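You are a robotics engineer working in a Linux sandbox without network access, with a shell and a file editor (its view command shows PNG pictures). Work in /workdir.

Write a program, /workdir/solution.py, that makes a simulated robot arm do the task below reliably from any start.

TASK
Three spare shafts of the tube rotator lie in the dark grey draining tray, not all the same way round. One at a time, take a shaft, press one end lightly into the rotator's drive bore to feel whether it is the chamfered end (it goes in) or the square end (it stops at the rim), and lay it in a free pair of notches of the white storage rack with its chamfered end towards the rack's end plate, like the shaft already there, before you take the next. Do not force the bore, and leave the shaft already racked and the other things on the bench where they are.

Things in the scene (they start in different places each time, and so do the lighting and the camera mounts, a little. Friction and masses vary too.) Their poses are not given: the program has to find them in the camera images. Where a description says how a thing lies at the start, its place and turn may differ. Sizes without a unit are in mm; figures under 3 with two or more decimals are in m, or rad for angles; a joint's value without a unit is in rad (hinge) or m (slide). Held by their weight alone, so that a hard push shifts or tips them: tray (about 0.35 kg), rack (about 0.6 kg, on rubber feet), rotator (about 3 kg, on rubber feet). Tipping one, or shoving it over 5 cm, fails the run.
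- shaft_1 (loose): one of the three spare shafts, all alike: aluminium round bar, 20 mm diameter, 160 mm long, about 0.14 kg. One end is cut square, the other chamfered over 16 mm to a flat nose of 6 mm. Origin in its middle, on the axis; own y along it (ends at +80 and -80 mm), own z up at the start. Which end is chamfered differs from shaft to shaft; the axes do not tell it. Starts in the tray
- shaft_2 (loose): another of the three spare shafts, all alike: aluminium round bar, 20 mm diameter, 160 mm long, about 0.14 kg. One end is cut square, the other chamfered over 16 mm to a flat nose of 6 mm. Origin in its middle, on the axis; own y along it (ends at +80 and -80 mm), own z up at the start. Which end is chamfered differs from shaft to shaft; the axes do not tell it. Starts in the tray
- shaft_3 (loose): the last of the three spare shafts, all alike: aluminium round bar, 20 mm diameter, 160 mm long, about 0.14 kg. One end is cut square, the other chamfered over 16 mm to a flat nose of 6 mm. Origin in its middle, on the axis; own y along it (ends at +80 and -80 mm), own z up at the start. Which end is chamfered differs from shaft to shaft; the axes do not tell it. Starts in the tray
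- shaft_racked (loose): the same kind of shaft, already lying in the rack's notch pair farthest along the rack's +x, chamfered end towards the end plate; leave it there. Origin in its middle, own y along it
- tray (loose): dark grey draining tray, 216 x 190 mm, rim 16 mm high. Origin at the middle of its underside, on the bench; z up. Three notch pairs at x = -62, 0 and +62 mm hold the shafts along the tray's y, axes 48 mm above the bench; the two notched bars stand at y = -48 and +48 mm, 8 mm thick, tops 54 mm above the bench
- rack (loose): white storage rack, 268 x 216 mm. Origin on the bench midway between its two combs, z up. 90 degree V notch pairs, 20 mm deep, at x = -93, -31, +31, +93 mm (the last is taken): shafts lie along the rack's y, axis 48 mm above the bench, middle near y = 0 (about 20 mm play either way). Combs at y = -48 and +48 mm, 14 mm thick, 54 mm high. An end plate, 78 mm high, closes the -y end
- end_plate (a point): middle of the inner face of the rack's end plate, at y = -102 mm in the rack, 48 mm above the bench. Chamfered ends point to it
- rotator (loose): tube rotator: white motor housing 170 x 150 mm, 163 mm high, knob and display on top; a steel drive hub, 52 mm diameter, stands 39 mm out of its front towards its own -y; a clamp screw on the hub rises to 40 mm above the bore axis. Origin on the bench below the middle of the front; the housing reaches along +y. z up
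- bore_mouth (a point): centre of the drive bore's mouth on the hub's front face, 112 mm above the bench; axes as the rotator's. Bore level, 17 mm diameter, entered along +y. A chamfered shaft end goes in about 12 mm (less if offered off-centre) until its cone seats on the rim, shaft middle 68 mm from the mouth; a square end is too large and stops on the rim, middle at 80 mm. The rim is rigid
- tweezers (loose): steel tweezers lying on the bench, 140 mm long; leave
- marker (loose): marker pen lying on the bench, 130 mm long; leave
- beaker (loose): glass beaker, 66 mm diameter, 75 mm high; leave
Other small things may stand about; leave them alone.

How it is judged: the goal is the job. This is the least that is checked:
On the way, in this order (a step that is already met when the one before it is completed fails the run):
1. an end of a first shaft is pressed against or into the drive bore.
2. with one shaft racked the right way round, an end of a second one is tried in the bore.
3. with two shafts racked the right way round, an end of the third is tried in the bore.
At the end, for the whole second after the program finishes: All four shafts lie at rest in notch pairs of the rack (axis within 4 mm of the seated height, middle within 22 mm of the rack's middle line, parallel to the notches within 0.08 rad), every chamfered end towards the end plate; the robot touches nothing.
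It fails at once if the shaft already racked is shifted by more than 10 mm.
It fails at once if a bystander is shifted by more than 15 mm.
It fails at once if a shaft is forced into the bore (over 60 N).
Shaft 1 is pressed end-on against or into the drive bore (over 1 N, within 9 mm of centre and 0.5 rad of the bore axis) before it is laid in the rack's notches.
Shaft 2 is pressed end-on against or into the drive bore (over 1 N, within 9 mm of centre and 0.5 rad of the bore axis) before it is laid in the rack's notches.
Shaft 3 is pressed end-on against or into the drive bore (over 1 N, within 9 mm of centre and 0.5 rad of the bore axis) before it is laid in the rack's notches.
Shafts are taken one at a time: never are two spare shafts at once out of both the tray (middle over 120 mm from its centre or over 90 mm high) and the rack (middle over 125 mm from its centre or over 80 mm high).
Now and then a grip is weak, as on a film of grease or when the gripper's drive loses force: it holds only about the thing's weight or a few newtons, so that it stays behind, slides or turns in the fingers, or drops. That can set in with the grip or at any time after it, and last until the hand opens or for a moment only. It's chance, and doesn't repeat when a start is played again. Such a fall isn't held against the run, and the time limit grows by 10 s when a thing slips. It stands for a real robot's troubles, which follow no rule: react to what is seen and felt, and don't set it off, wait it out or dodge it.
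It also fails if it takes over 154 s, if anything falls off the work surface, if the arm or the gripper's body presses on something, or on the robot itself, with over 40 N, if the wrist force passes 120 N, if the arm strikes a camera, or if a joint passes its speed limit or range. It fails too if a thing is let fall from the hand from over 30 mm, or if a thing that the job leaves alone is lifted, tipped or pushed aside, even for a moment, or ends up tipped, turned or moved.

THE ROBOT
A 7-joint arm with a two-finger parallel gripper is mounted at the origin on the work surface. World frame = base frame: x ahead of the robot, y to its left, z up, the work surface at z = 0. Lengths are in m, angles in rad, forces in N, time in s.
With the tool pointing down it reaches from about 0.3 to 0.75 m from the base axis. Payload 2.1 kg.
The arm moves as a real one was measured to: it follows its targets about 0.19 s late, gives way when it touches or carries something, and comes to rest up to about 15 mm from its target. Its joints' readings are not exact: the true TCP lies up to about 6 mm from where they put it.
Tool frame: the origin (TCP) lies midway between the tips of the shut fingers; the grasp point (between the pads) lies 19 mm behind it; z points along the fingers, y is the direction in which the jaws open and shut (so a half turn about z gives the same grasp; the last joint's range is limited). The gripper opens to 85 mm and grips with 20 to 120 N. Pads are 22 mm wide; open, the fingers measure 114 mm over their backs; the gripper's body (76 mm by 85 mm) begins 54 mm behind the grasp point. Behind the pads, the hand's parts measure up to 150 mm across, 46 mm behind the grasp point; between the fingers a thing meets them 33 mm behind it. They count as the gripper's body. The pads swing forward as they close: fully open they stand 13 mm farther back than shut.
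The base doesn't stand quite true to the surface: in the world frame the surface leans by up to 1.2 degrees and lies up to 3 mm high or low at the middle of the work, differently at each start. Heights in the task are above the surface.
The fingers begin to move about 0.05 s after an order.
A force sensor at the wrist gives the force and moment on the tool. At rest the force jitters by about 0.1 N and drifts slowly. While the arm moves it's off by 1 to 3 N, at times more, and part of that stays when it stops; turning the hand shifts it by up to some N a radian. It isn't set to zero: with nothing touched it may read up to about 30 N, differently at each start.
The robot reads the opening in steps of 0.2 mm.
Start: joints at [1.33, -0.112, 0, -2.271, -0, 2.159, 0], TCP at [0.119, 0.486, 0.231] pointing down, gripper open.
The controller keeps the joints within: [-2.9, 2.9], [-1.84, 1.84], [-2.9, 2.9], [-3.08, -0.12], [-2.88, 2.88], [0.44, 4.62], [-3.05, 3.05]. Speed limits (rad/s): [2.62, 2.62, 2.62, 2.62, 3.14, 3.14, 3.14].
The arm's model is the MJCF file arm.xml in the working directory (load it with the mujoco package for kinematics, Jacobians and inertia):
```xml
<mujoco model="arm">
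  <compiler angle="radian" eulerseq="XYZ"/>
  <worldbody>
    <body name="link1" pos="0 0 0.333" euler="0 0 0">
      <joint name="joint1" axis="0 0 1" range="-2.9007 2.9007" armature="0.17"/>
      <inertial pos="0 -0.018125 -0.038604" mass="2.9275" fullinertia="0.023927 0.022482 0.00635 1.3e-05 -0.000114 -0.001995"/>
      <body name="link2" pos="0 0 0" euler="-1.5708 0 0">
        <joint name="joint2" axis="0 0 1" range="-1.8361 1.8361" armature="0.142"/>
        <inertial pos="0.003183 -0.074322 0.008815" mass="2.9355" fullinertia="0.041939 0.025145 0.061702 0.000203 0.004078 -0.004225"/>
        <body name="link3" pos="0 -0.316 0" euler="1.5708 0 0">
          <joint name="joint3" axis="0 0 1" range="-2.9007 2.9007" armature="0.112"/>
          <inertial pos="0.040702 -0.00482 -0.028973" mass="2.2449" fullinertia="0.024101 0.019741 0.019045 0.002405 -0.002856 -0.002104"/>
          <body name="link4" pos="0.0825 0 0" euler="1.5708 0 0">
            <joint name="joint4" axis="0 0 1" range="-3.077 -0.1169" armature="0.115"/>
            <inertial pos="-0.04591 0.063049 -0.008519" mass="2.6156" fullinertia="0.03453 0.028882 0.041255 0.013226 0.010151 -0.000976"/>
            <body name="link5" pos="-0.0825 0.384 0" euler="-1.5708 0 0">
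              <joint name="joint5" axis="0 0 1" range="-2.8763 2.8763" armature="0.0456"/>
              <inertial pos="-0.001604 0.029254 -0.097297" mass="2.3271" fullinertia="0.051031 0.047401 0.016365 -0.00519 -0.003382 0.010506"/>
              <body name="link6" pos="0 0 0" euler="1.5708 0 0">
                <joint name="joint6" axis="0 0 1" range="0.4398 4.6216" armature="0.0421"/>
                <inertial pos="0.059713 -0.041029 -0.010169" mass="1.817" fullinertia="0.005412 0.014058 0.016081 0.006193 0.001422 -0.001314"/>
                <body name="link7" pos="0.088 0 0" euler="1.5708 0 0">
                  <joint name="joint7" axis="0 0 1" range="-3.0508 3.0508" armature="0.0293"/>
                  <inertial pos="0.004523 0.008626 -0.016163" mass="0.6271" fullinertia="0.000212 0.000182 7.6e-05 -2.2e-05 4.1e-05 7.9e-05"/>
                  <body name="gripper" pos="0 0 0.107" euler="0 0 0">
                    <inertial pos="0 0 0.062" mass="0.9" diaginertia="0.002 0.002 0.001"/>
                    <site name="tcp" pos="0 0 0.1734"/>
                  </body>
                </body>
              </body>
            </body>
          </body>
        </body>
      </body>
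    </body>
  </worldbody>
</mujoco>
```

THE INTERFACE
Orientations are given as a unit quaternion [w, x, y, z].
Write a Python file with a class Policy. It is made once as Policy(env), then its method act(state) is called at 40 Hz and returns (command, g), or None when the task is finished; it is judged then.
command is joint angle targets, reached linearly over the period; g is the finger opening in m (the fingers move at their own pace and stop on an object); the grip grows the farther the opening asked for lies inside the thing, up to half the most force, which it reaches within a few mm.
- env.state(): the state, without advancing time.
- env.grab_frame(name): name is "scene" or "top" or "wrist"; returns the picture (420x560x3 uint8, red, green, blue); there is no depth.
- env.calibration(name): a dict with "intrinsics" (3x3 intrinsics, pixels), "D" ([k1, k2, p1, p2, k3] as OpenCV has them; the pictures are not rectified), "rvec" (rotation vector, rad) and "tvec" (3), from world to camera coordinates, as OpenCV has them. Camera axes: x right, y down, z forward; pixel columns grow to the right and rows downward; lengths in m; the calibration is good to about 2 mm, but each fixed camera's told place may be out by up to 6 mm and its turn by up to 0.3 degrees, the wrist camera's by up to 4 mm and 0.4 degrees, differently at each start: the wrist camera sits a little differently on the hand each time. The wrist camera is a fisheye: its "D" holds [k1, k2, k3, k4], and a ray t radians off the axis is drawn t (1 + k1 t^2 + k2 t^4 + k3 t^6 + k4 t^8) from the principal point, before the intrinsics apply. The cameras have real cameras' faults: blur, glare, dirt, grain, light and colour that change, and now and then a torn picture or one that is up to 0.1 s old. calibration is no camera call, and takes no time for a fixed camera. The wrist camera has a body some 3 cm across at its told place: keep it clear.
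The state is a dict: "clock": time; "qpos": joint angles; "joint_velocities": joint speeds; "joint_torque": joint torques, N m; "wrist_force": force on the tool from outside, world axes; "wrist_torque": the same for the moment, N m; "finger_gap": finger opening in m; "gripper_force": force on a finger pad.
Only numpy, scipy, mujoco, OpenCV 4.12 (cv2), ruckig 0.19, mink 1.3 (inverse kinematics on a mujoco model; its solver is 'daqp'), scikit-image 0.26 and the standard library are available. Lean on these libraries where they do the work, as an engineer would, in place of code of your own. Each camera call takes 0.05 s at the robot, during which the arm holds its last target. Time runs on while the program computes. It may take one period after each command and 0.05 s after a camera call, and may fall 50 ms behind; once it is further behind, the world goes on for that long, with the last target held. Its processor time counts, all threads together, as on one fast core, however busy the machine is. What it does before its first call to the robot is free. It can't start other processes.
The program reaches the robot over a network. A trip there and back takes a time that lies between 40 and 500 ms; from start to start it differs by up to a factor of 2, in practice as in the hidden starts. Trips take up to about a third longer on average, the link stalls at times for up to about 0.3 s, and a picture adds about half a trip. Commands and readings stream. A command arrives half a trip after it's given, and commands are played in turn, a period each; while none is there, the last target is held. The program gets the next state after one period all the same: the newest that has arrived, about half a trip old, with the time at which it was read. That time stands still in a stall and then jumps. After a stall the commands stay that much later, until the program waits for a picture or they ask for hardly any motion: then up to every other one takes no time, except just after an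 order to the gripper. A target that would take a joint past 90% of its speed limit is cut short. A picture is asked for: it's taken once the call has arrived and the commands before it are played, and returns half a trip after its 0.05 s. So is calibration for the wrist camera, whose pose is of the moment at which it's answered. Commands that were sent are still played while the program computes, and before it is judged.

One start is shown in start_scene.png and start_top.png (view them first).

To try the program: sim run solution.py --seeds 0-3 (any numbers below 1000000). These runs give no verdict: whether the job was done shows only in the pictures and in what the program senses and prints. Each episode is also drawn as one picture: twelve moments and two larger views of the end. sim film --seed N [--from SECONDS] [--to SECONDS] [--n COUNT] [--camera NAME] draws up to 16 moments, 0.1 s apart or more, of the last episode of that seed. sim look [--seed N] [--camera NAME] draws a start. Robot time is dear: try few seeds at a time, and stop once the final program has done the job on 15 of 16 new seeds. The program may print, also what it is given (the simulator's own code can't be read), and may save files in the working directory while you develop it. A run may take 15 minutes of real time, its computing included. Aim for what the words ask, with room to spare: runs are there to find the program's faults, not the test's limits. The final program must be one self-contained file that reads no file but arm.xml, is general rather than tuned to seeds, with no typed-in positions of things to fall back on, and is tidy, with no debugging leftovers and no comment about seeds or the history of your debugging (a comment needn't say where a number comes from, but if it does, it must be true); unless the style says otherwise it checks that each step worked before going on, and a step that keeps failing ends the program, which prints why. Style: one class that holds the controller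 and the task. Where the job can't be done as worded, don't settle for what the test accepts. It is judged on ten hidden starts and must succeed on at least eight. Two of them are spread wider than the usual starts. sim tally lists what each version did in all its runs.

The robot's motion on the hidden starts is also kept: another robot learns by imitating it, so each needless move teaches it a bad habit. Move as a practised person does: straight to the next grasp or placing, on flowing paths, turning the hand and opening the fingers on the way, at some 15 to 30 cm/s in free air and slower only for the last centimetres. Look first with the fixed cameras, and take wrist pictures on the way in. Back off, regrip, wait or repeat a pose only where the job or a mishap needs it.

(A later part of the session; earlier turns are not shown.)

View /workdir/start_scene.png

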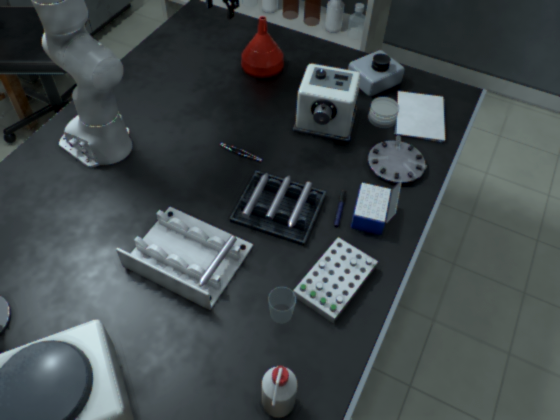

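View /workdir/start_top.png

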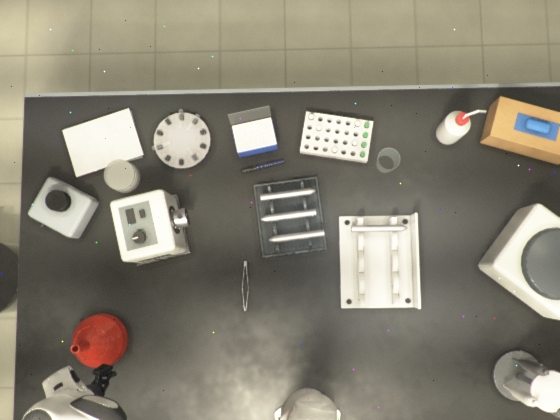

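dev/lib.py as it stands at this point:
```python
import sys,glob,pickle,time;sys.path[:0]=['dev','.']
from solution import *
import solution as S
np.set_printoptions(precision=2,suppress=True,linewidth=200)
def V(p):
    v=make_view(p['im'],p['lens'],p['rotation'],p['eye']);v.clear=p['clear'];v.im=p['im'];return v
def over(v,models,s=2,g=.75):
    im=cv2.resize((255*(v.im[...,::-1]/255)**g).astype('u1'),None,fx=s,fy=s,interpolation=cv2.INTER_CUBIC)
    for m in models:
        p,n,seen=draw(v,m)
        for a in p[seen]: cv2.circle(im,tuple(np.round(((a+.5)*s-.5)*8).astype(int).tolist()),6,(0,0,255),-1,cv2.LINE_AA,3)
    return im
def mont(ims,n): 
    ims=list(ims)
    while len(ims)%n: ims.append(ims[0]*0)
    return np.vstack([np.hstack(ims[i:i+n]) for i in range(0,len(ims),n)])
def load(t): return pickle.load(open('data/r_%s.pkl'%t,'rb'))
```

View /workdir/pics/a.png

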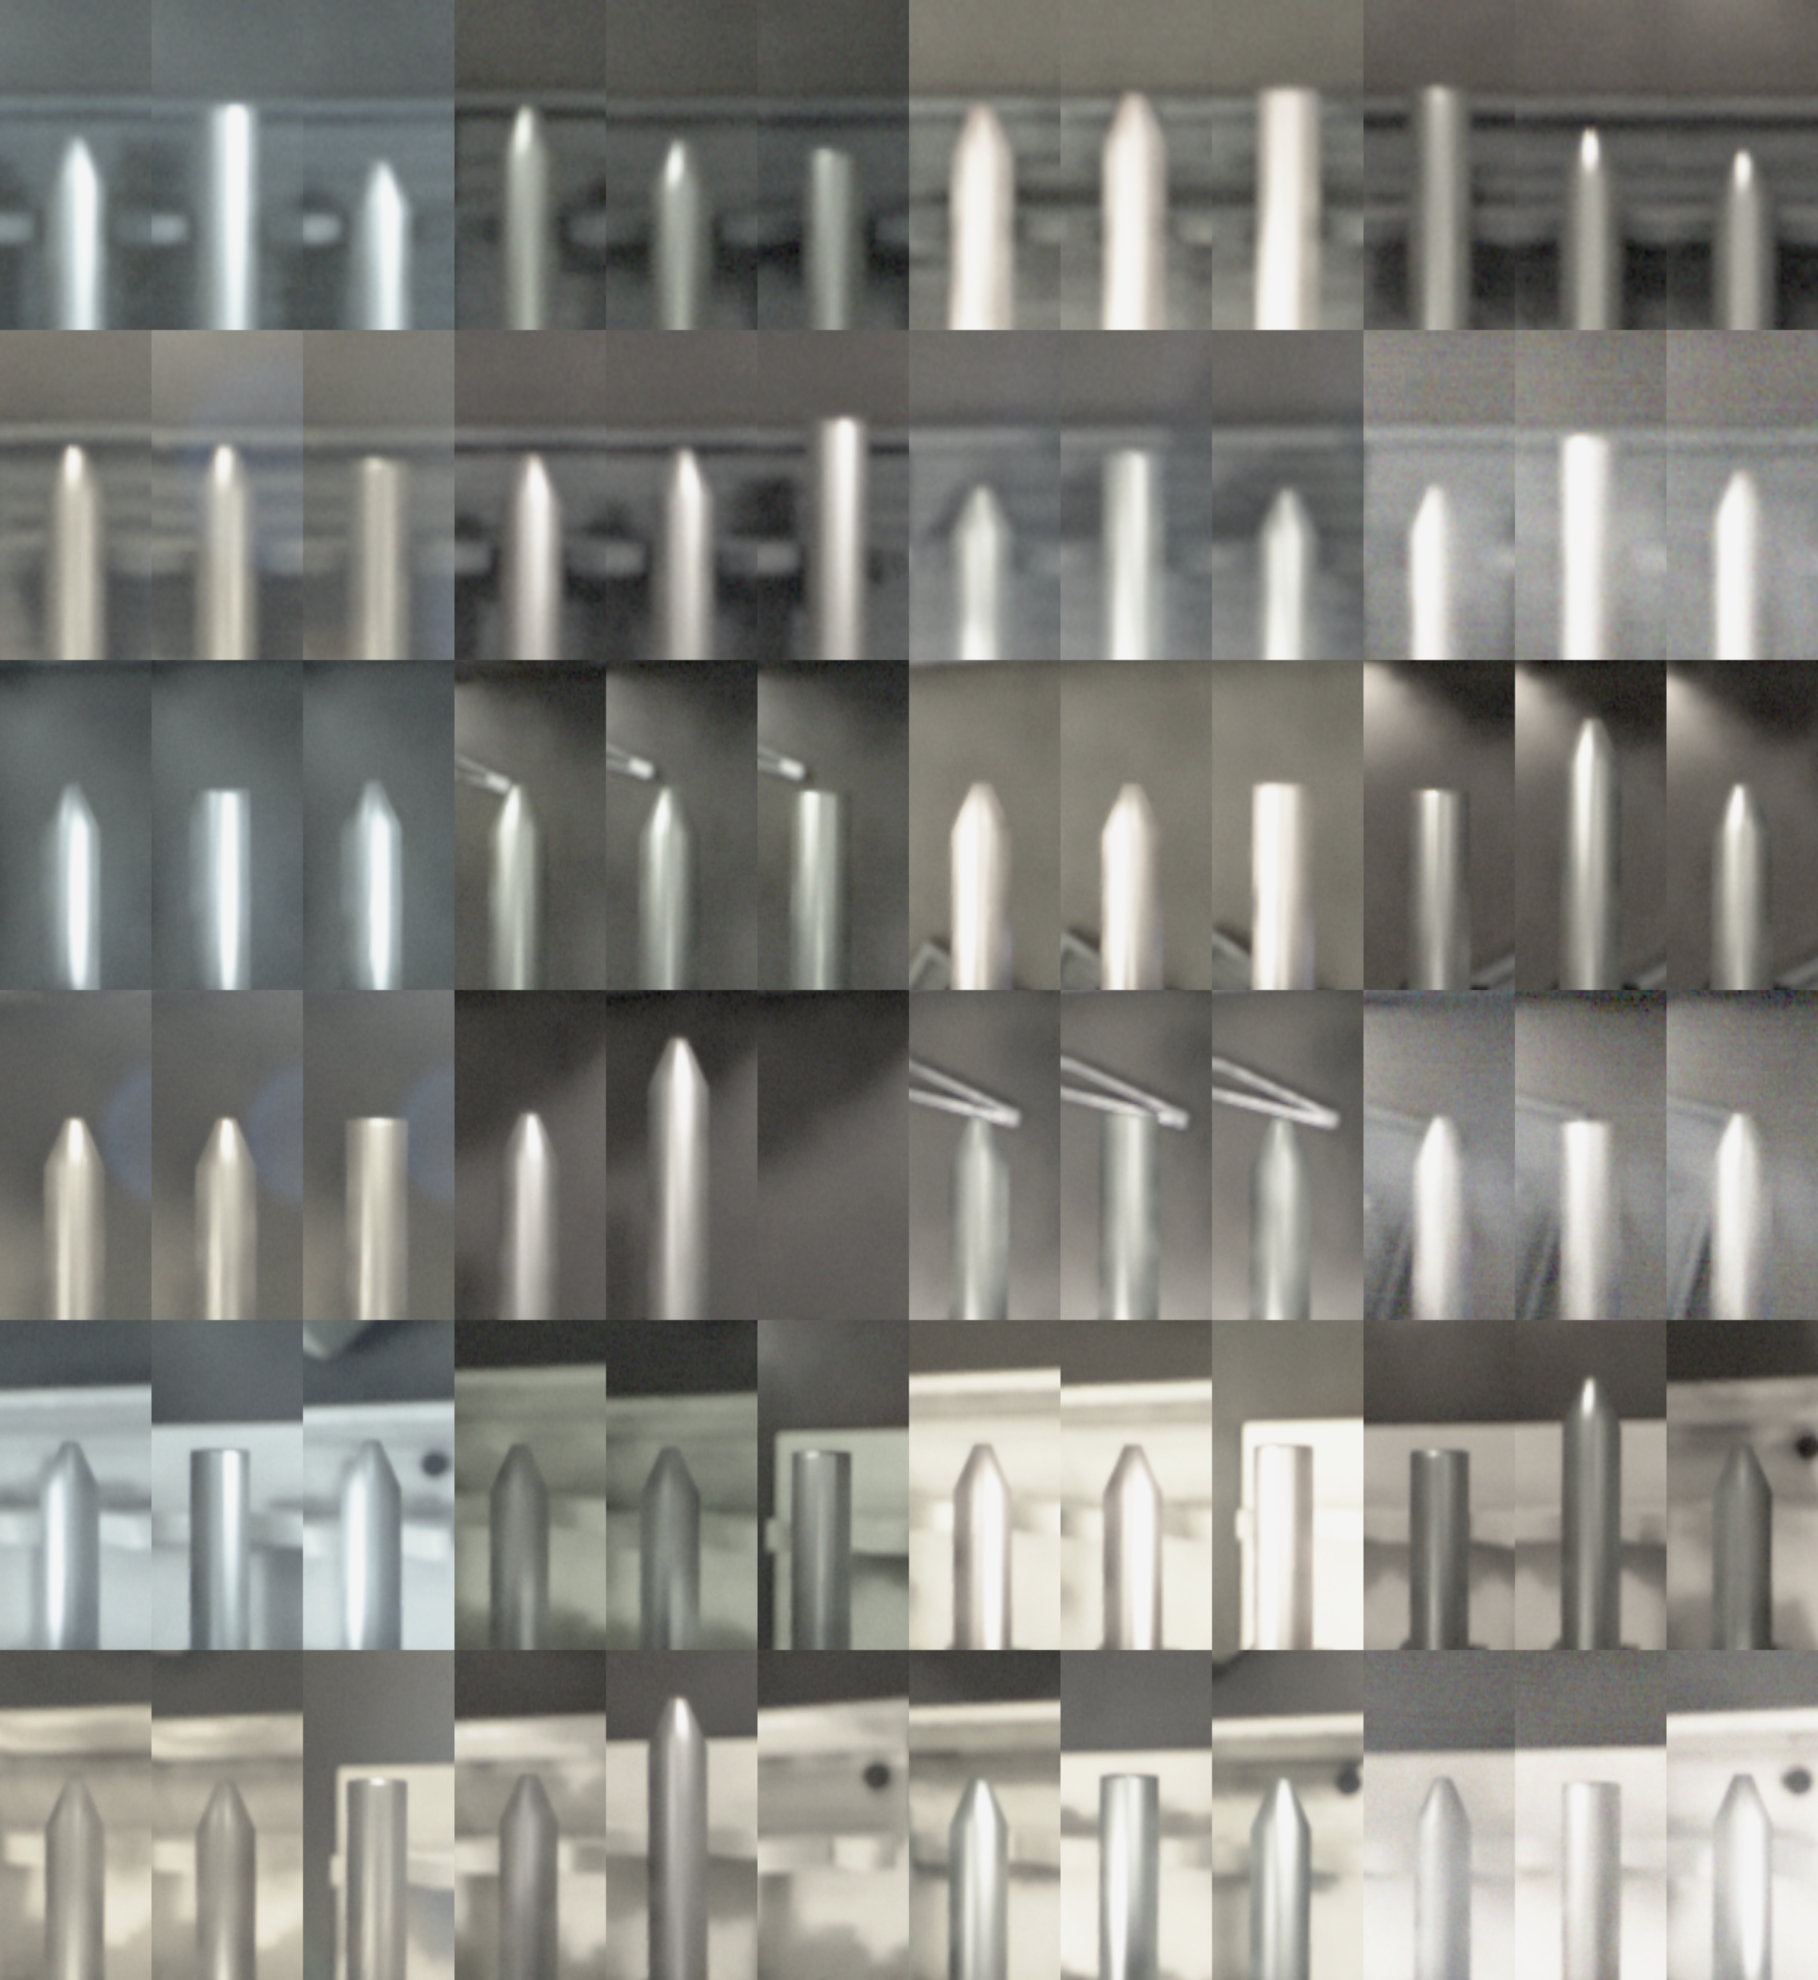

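```bash
cd /workdir; cat > dev/e.py <<'E'
from lib import *
tags=[f[7:-4] for f in sorted(glob.glob('data/r_*'))]
def read_end(view, shaft, reach):
    step=.0005
    along=np.arange(max(HALF_LENGTH-reach-.030,.026),HALF_LENGTH+reach,step);across=np.arange(-40,41)*step
    axes=turn(shaft);side=unit(np.cross(view.eye-shaft[:3],axes[:,0]))
    strip=sample(view.grey,project(view,shaft[:3]+along[:,None,None]*axes[:,0]+across[:,None]*side))
    left,right=strip[:,:10].mean(1,keepdims=True),strip[:,-10:].mean(1,keepdims=True)
    excess=strip-(left+(right-left)*np.linspace(-.06,1.06,81))
    core=ndimage.uniform_filter1d(strip,7,axis=1)[:,28:53].max(1)-np.maximum(left,right)[:,0]
    level=np.median(core[:40])
    tip=np.argmax(np.cumsum(np.minimum(core/level,1)-.35))
    sl=np.gradient(core);lo=max(tip-8,0);t2=lo+np.argmin(sl[lo:tip+4])
    def width(rows):
        p=np.maximum(excess[rows].mean(0),0)[12:-12];return p.sum()/p.max()*step
    body=slice(max(tip-70,0),max(tip-36,4));taper=width(slice(tip-11,tip-3))/width(body)
    prof=np.median(excess[body],axis=0);g=np.abs(np.gradient(prof));g=g/(g+.03*level)
    ks=np.arange(-12,13);sc=[g[40+k-19]+g[40+k+19]-g[40+k-25]-g[40+k+25] for k in ks];c1=ks[np.argmax(sc)]*step
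    f=np.minimum(np.abs(prof)/(.2*level),1);c2=ks[np.argmax([f[40+k-20:40+k+21].sum() for k in ks])]*step
    f=np.clip(excess[tip-9:tip-2].mean(0)/excess[tip-9:tip-2].mean(0).max()-.15,0,.25);c3=(f@across)/f.sum()
    f=np.clip(prof/level-.05,0,.2);c4=(f@across)/f.sum()
    return np.array([along[tip]-.08,along[t2]-.08,c1,c2,c3,c4])*1e3,taper,level
def sil(v,sh):
    shifts=grid((.03,.006,0),.0005);r=[]
    for ch in(0,1):
        m=np.vstack([shaft_end(ch,-1),rod(.025*X,.05*X,RADIUS,-1,.003)]);s=scan(v,placed(m,sh),shifts@turn(sh).T);r.append((s.max(),ch,shifts[s.argmax(),:2]*1e3))
    return max(r,key=lambda a:a[0]),abs(r[0][0]-r[1][0])
for t in tags:
    D=load(t);P=[p for p in D['pics'] if p['kind']=='wrist'];print(t)
    for k in range(3):
        a,b,c=P[3*k:3*k+3];zr=P[-1]['rotator'][2]-.0013
        tr=b['tray'].copy();tr[4:]=0;tr[2]=zr
        cs=[(-.106,-.093,.016),(.106,-.093,.016),(.106,.093,.016),(-.106,.093,.016)]
        rim=np.vstack([np.vstack([line(np.add(p,s*.003*o),np.add(q,s*.003*o),s*o,1,step=.005) for s in(1,-1)]) for p,q,o in zip(cs,cs[1:]+cs[:1],(-Y,X,Y,-X))])
        tr,q=fit(V(a),rim,tr,(.01,.01,.006,.03,.002,.002),(.003,.003,.003))
        sh=np.r_[point(tr,np.array([TRAY_NOTCHES[k],0,.048])),tr[3]+np.pi/2,0,0]
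        r0=read_end(V(a),sh,.025)
        hz=b['held'][2]-(b['tray'][2]-zr);h=np.array([0,0,hz,0,0,0])
        r1=read_end(V(b),compose(b['pose'],h),.035);r2=sil(V(c),compose(c['pose'],h))
        print('  dz %.1f q%.2f'%((tr[2]-zr)*1e3,q),r0[0][[0,1,4,5]],'%.2f %.1f'%r0[1:],'|',r1[0],'%.2f %.1f'%r1[1:],'| %.2f %d'%r2[0][:2],r2[0][2],'%.2f'%r2[1])
E
python dev/e.py
```

```text
388_11
  dz 3.8 q0.49 [-2.   -1.5  -0.72 -0.41] 0.77 7.0 | [1.5  3.   2.5  2.   1.77 1.68] 0.71 6.6 | 0.44 1 [6. 4.] 0.02
  dz 2.7 q0.50 [10.5  10.5  -1.38  0.31] 0.90 7.0 | [2.   1.5  2.5  2.   1.14 1.81] 0.90 6.6 | 0.71 0 [3.5 2.5] 0.33
  dz 2.0 q0.55 [-10.    -9.    -0.57  -0.69] 0.62 6.2 | [2.5  4.   2.5  2.5  2.01 2.11] 0.71 6.7 | 0.43 0 [-16.5  -5. ] 0.01
392_20
  dz 3.3 q0.55 [10.    9.5   1.04  0.46] 0.53 4.1 | [3.5  3.5  5.5  5.   6.32 6.26] 0.54 4.7 | 0.80 1 [4.5 4.5] 0.14
  dz 2.8 q0.53 [-2.   -2.    1.39  0.73] 0.50 5.3 | [2.5  2.5  5.   5.   5.82 6.37] 0.49 4.3 | 0.80 1 [3.  4.5] 0.18
  dz 2.4 q0.47 [-4.5  -4.5   1.6   0.63] 0.77 5.4 | [2.   1.5  5.5  5.   6.14 6.4 ] 0.86 4.6 | 0.80 0 [2.5 4.5] 0.28
393_8
  dz 4.3 q0.53 [8.   8.   0.51 0.92] 0.58 5.9 | [3.5  4.5  2.5  3.   2.3  2.84] 0.55 5.6 | 0.80 1 [4.5 1.5] 0.11
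  dz 3.1 q0.57 [13.   14.    0.77  0.94] 0.49 6.0 | [2.5  4.   3.   3.   2.24 3.43] 0.59 5.8 | 0.85 1 [4.  1.5] 0.14
  dz 1.5 q0.50 [16.5  16.    0.1   0.13] 0.98 5.9 | [4.5  4.5  3.   3.   3.88 3.24] 0.96 5.8 | 0.78 0 [4.5 2. ] 0.32
401_33
  dz 2.7 q0.64 [17.   17.   -0.08 -0.95] 0.86 6.2 | [2.5  2.   0.5  0.5  1.58 1.49] 0.88 4.3 | 0.86 0 [1.  0.5] 0.32
  dz 2.6 q0.67 [2.   2.5  0.31 0.23] 0.56 6.7 | [22.5  24.   -1.    0.    0.91  1.27] 0.70 4.5 | 0.79 0 [10.   0.5] 0.37
  dz 1.3 q0.61 [-5.5  -6.    0.28  0.53] 0.49 6.5 | [3.5  3.5  1.   0.5  1.49 1.83] 0.55 5.1 | 0.73 1 [4.5 0.5] 0.02
404_37
  dz 3.9 q0.57 [7.   7.   1.2  0.05] 0.55 4.9 | [3.   2.5  1.   1.   0.73 1.24] 0.47 4.2 | 0.77 0 [-15.5   1. ] 0.05
  dz 3.0 q0.69 [7.   6.   1.04 0.31] 0.63 5.6 | [2.5  2.5  1.   1.   0.54 1.05] 0.48 4.3 | 0.84 1 [2.5 1. ] 0.04
  dz 0.9 q0.58 [ 3.    2.5  -0.19 -0.32] 0.95 3.9 | [3.   3.   1.   1.   0.32 1.09] 0.96 4.3 | 0.91 0 [1. 1.] 0.36
417_21
  dz 2.1 q0.51 [ 2.5   3.5  -1.67 -2.26] 0.54 7.7 | [4.5  4.5  0.5  0.5  0.84 0.25] 0.60 5.3 | 0.78 1 [4.5 1.5] 0.10
  dz 3.4 q0.52 [ 5.    6.5  -1.78 -2.42] 0.52 7.7 | [30.5  30.    1.5   1.5   1.44  1.53] 0.51 5.3 | 0.72 0 [15.  2.] 0.40
  dz 6.3 q0.52 [17.   16.5  -3.15 -0.07] 0.80 5.5 | [-54.   -53.    -4.     2.5   -3.98  -1.03] 0.49 0.0 | 0.18 1 [-27.5  -3.5] 0.03
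424_30
  dz 3.5 q0.59 [-8.5  -8.    0.85  1.1 ] 0.52 4.1 | [13.5  13.5   2.    1.    3.99  1.15] 0.55 3.0 | 0.68 0 [-9.  3.] 0.14
  dz 3.2 q0.58 [5.   5.   0.56 0.52] 0.82 4.9 | [15.   15.5   4.5   0.5   3.22  0.81] 0.62 2.8 | 0.90 0 [4.5 3. ] 0.38
  dz 1.6 q0.61 [-8.5  -8.5   0.23  0.37] 0.56 5.1 | [14.5  15.    4.    0.5   3.3   0.88] 0.55 2.7 | 0.64 0 [-8.  3.] 0.20
430_7
  dz 2.9 q0.34 [-7.5  -8.5   0.92  0.85] 0.63 4.0 | [2.   3.   2.   2.   0.4  1.58] 0.56 4.9 | 0.69 1 [ 3.5 -0.5] 0.12
  dz 2.2 q0.40 [11.   10.    1.87  1.49] 0.98 3.6 | [1.5  1.5  1.5  2.   2.24 2.35] 1.08 4.7 | 0.69 0 [2.  0.5] 0.23
  dz 1.5 q0.38 [-2.5  -2.5   0.62  2.01] 0.59 3.8 | [3.5  4.5  1.   2.5  1.42 2.39] 0.52 4.4 | 0.82 1 [4. 0.] 0.16
```

```bash
cd /workdir; cat > dev/e2.py <<'E'
from lib import *
tags=[f[7:-4] for f in sorted(glob.glob('data/r_*'))]
truth=dict(zip(tags,['csc','ccs','ccs','scc','ccs','ccs','csc','csc']))
def read_end(view, shaft, reach):
    step=.0005
    along=np.arange(max(HALF_LENGTH-reach-.030,.026),HALF_LENGTH+reach,step);across=np.arange(-40,41)*step
    axes=turn(shaft);side=unit(np.cross(view.eye-shaft[:3],axes[:,0]))
    strip=sample(view.grey,project(view,shaft[:3]+along[:,None,None]*axes[:,0]+across[:,None]*side))
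    left,right=strip[:,:10].mean(1,keepdims=True),strip[:,-10:].mean(1,keepdims=True)
    excess=strip-(left+(right-left)*np.linspace(-.06,1.06,81))
    core=ndimage.uniform_filter1d(strip,7,axis=1)[:,28:53].max(1)-np.maximum(left,right)[:,0]
    level=np.median(core[:40])
    tip=np.argmax(np.cumsum(np.minimum(core/level,1)-.35));out=[]
    for a,b in((11,3),(9,2),(14,5)):
      for lo,hi in((0,1),(.1,.5),(.2,.7),(.1,.3)):
        def width(rows):
            p=excess[rows].mean(0)[12:-12];return np.clip((p/p.max()-lo)/(hi-lo),0,1).sum()
        out.append(width(slice(tip-a,tip-b))/width(slice(max(tip-56,0),max(tip-34,4))))
    return out
R={k:[] for k in('tc','ts','hc','hs')}
for t in tags:
    D=load(t);P=[p for p in D['pics'] if p['kind']=='wrist']
    for k in range(3):
        a,b,c=P[3*k:3*k+3];tr=b['tray'];sh=np.r_[point(tr,np.array([TRAY_NOTCHES[k],0,.048])),tr[3]+np.pi/2,0,0]
        R['t'+truth[t][k]].append(read_end(V(a),sh,.025))
        if t!='424_30' and (t,k)!=('417_21',2): R['h'+truth[t][k]].append(read_end(V(b),compose(b['pose'],np.array([0,0,-.003,0,0,0])),.035))
    L=D['log'];f=np.array([(l[0]['clock'],l[0]['gripper_force'],l[0]['finger_gap'],l[1][1]) for l in L])
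    sh=np.convolve(f[:,3]<.02,np.ones(55))[:len(f)]>=55;print(t,np.percentile(f[sh,1],[0,1,50]),np.percentile(f[sh,2],[0,100])*1e3)
for k,v in R.items(): print(k,np.mean(v,0),'\n  ',np.max(v,0) if k[1]=='c' else np.min(v,0))
# friction in free, slow motion
P=S.Policy(None);F=[];Vv=[]
for t in tags:
    D=load(t);P.model.body_quat[1]=Rotation.from_matrix(D['level']).as_quat(scalar_first=True)
    L=D['log'];tt=np.array([l[0]['clock'] for l in L]);tu,iu=np.unique(tt,return_index=True);v=np.array([L[i][0]['joint_velocities'] for i in iu]);A=np.gradient(v,tu,axis=0)
    for i,vv,a in zip(iu,v,A):
        st=L[i][0];P.data.qpos[:]=st['qpos'];P.data.qvel[:]=vv;mujoco.mj_forward(P.model,P.data);m=np.zeros(7);mujoco.mj_mulM(P.model,P.data,m,a)
        if st['finger_gap']>.04: F.append(st['joint_torque']-P.data.qfrc_bias-m);Vv.append(vv)
F=np.array(F);Vv=np.array(Vv)
for j in range(7):
    print(j,[ '%.2f:%.2f(%.2f)'%(lo,np.median(F[k,j]),F[k,j].std()) for lo,hi in zip([-2,-.2,-.06,.005,.06,.2],[-.2,-.06,-.005,.06,.2,2]) for k in [(Vv[:,j]>lo)&(Vv[:,j]<hi)] if k.sum()>3])
E
python dev/e2.py
```

View /workdir/pics/part_0_3.png

```text
388_11 [58.46 58.49 58.54] [18.12 18.12]
392_20 [58.43 58.43 58.57] [18.12 18.3 ]
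393_8 [11.43 11.43 58.51] [18.3  19.58]
401_33 [58.43 58.44 58.53] [18.3 18.3]
404_37 [13.46 13.76 58.54] [18.12 19.4 ]
417_21 [ 0.    0.   58.53] [ 8.05 19.76]
424_30 [58.43 58.43 58.58] [18.12 18.3 ]
430_7 [ 7.52  9.38 58.58] [17.75 19.58]
tc [0.57 0.57 0.55 0.59 0.55 0.55 0.53 0.57 0.6  0.61 0.59 0.63] 
   [0.74 0.71 0.63 0.77 0.72 0.68 0.6  0.75 0.78 0.75 0.68 0.8 ]
ts [0.89 0.91 0.9  0.91 0.87 0.9  0.88 0.91 0.91 0.92 0.92 0.92] 
   [0.8  0.83 0.81 0.79 0.78 0.82 0.78 0.8  0.82 0.82 0.83 0.78]
hc [0.57 0.56 0.54 0.57 0.55 0.53 0.51 0.55 0.62 0.6  0.59 0.61] 
   [0.72 0.68 0.66 0.74 0.69 0.65 0.63 0.72 0.77 0.72 0.71 0.78]
hs [0.94 0.94 0.93 0.94 0.93 0.93 0.92 0.93 0.96 0.96 0.95 0.96] 
   [0.88 0.88 0.84 0.86 0.85 0.87 0.81 0.85 0.9  0.9  0.87 0.89]
0 ['-2.00:-0.29(0.14)', '-0.20:-0.19(0.23)', '-0.06:-0.68(0.24)', '0.01:0.89(0.21)', '0.06:0.51(0.17)', '0.20:0.60(0.13)']
1 ['-2.00:-1.72(0.23)', '-0.20:-1.92(0.19)', '-0.06:-1.87(0.18)', '0.01:0.37(0.20)', '0.06:0.30(0.16)', '0.20:0.20(0.15)']
2 ['-0.06:0.12(0.09)', '0.01:0.40(0.19)']
3 ['-2.00:-0.53(0.09)', '-0.20:-0.66(0.13)', '-0.06:-0.65(0.17)', '0.01:1.15(0.13)', '0.06:1.16(0.15)', '0.20:1.14(0.15)']
4 ['-0.06:-1.19(0.09)', '0.01:1.20(0.08)']
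5 ['-2.00:-0.46(0.04)', '-0.20:-0.47(0.07)', '-0.06:-0.53(0.21)', '0.01:0.70(0.13)', '0.06:0.83(0.07)', '0.20:0.84(0.05)']
6 ['-0.20:-0.40(0.01)', '-0.06:-0.40(0.01)', '0.01:0.40(0.01)', '0.06:0.41(0.02)', '0.20:0.34(0.04)']
```

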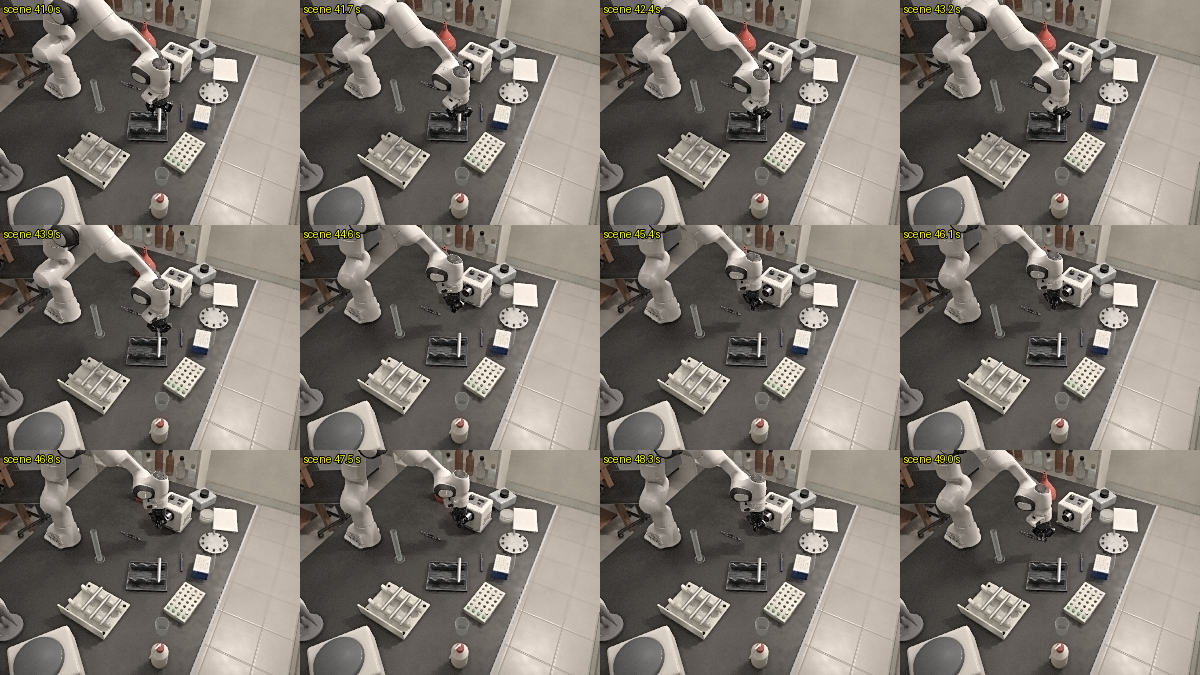

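```bash
cd /workdir; cat > dev/w.py <<'E'
from lib import *
P=S.Policy(None)
for t in sys.argv[1:]:
    D=load(t);L=D['log'];f=np.array([(l[0]['clock'],l[0]['gripper_force'],l[0]['finger_gap'],l[1][1]) for l in L])
    sh=np.convolve(f[:,3]<.02,np.ones(45))[:len(f)]>=45;I=np.flatnonzero(sh&(f[:,1]<50)&(f[:,2]<.021));print(t,[round(p['st']['clock'],1) for p in D['pics']])
    if len(I):
      for i in range(I[0]-12,min(I[-1]+20,I[0]+240),8): print('  %.2f %.1f %.1f'%(f[i,0],f[i,1],f[i,2]*1e3),P.hand(L[i][0]['qpos'])[:4],L[i][0]['wrist_force'],L[i][0]['wrist_torque'])
E
python dev/w.py 393_8 404_37 430_7
```

```text
393_8 [0.6, 0.6, 6.8, 11.5, 17.6, 24.0, 28.6, 34.9, 41.4, 46.1, 52.2, 56.3]
  25.98 58.4 18.3 [0.53 0.05 0.05 1.18] [-20.59  -0.84  -4.33] [-0.04  0.67  0.2 ]
  26.15 58.4 18.3 [0.53 0.05 0.05 1.18] [-20.37  -0.82  -4.33] [-0.04  0.67  0.21]
  26.36 11.7 19.6 [0.53 0.05 0.05 1.18] [-19.97  -0.99  -7.33] [-0.1   0.43  0.22]
  26.52 11.4 19.6 [0.53 0.05 0.05 1.18] [-19.96  -1.08  -7.26] [-0.1   0.44  0.22]
  26.72 11.4 19.6 [0.53 0.05 0.05 1.18] [-19.8   -1.08  -7.19] [-0.1   0.43  0.21]
  26.93 58.5 18.3 [0.53 0.05 0.05 1.18] [-20.21  -0.93  -8.07] [-0.1   0.47  0.23]
  27.02 58.5 18.3 [0.53 0.05 0.06 1.18] [-20.04  -1.19  -8.52] [-0.11  0.45  0.24]
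404_37 [0.6, 0.6, 7.3, 11.9, 17.9, 24.3, 29.2, 35.3, 41.6, 46.6, 52.5, 56.8]
  26.25 58.5 18.3 [ 0.58 -0.07  0.05  1.08] [ -2.09  -6.47 -22.82] [-0.1  -0.16  0.12]
  26.34 58.5 18.3 [ 0.58 -0.07  0.05  1.08] [ -1.97  -6.58 -22.98] [-0.1  -0.17  0.12]
  26.69 13.8 19.4 [ 0.58 -0.07  0.05  1.08] [ -0.83  -6.7  -25.93] [-0.18 -0.48  0.1 ]
  26.89 13.8 19.4 [ 0.58 -0.07  0.05  1.08] [ -0.87  -6.73 -25.89] [-0.18 -0.49  0.11]
  27.08 13.8 19.4 [ 0.58 -0.07  0.05  1.08] [ -0.97  -6.53 -26.68] [-0.18 -0.47  0.1 ]
  27.25 13.8 19.4 [ 0.58 -0.07  0.06  1.08] [ -0.46  -6.19 -29.25] [-0.18 -0.44  0.08]
  27.32 13.8 19.4 [ 0.58 -0.07  0.07  1.09] [ -0.82  -5.8  -27.88] [-0.19 -0.45  0.08]
  27.70 13.8 19.4 [ 0.58 -0.06  0.11  1.11] [ -1.08  -8.1  -25.9 ] [-0.33 -0.42  0.1 ]
  27.90 13.8 19.4 [ 0.59 -0.02  0.11  1.24] [ -0.89  -6.11 -25.49] [-0.19 -0.46  0.1 ]
  28.10 13.8 19.4 [0.59 0.03 0.11 1.41] [ -1.78  -6.26 -25.4 ] [-0.05 -0.48  0.1 ]
  29.40 13.8 19.4 [0.61 0.12 0.12 1.7 ] [ -1.01  -6.54 -26.43] [ 0.09 -0.49  0.1 ]
  29.62 13.8 19.4 [0.61 0.12 0.12 1.7 ] [ -0.94  -6.82 -26.57] [ 0.08 -0.49  0.1 ]
  29.82 13.8 19.4 [0.61 0.12 0.12 1.7 ] [ -1.12  -6.72 -26.57] [ 0.08 -0.49  0.1 ]
  30.00 13.8 19.4 [0.6  0.13 0.12 1.7 ] [ -1.24  -8.34 -26.47] [-0.02 -0.51  0.11]
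  30.18 13.8 19.4 [0.6  0.14 0.12 1.7 ] [ -2.11  -5.99 -27.1 ] [ 0.05 -0.49  0.09]
  30.34 13.8 19.4 [0.6  0.16 0.12 1.7 ] [ -1.06  -6.37 -26.28] [ 0.16 -0.48  0.1 ]
  30.63 13.8 19.4 [0.6  0.18 0.12 1.7 ] [ -1.9   -6.84 -26.64] [ 0.09 -0.49  0.1 ]
  30.63 13.8 19.4 [0.6  0.18 0.12 1.7 ] [ -1.9   -6.84 -26.64] [ 0.09 -0.49  0.1 ]
  31.00 13.5 19.4 [0.6  0.2  0.12 1.71] [ -1.09  -7.25 -26.22] [-0.09 -0.52  0.1 ]
  31.19 60.0 18.1 [0.6  0.2  0.12 1.7 ] [ -1.28  -8.61 -26.2 ] [-0.4  -0.5   0.12]
  31.43 60.0 18.1 [0.6  0.2  0.12 1.7 ] [ -1.05  -8.7  -26.32] [-0.43 -0.51  0.12]
430_7 [0.4, 0.4, 5.4, 9.9, 15.3, 20.5, 24.9, 30.1, 35.3, 39.5, 45.0, 49.0]
  7.57 58.5 17.9 [0.44 0.04 0.06 1.64] [-11.94  22.27   6.09] [ 0.65  0.79 -0.51]
  7.72 58.5 17.9 [0.44 0.04 0.06 1.64] [-11.79  22.45   6.16] [ 0.64  0.79 -0.5 ]
  7.92 8.6 19.6 [0.44 0.04 0.06 1.64] [-9.8  22.71  2.07] [ 0.74  0.28 -0.52]
  8.12 7.5 19.6 [0.44 0.04 0.06 1.64] [-10.62  22.37   1.19] [ 0.72  0.33 -0.49]
  8.33 60.8 17.8 [0.44 0.04 0.09 1.64] [-10.21  22.59   2.88] [ 0.73  0.25 -0.49]
  8.53 60.8 17.8 [0.44 0.04 0.11 1.64] [-11.1   22.84   2.97] [ 0.71  0.35 -0.49]
```

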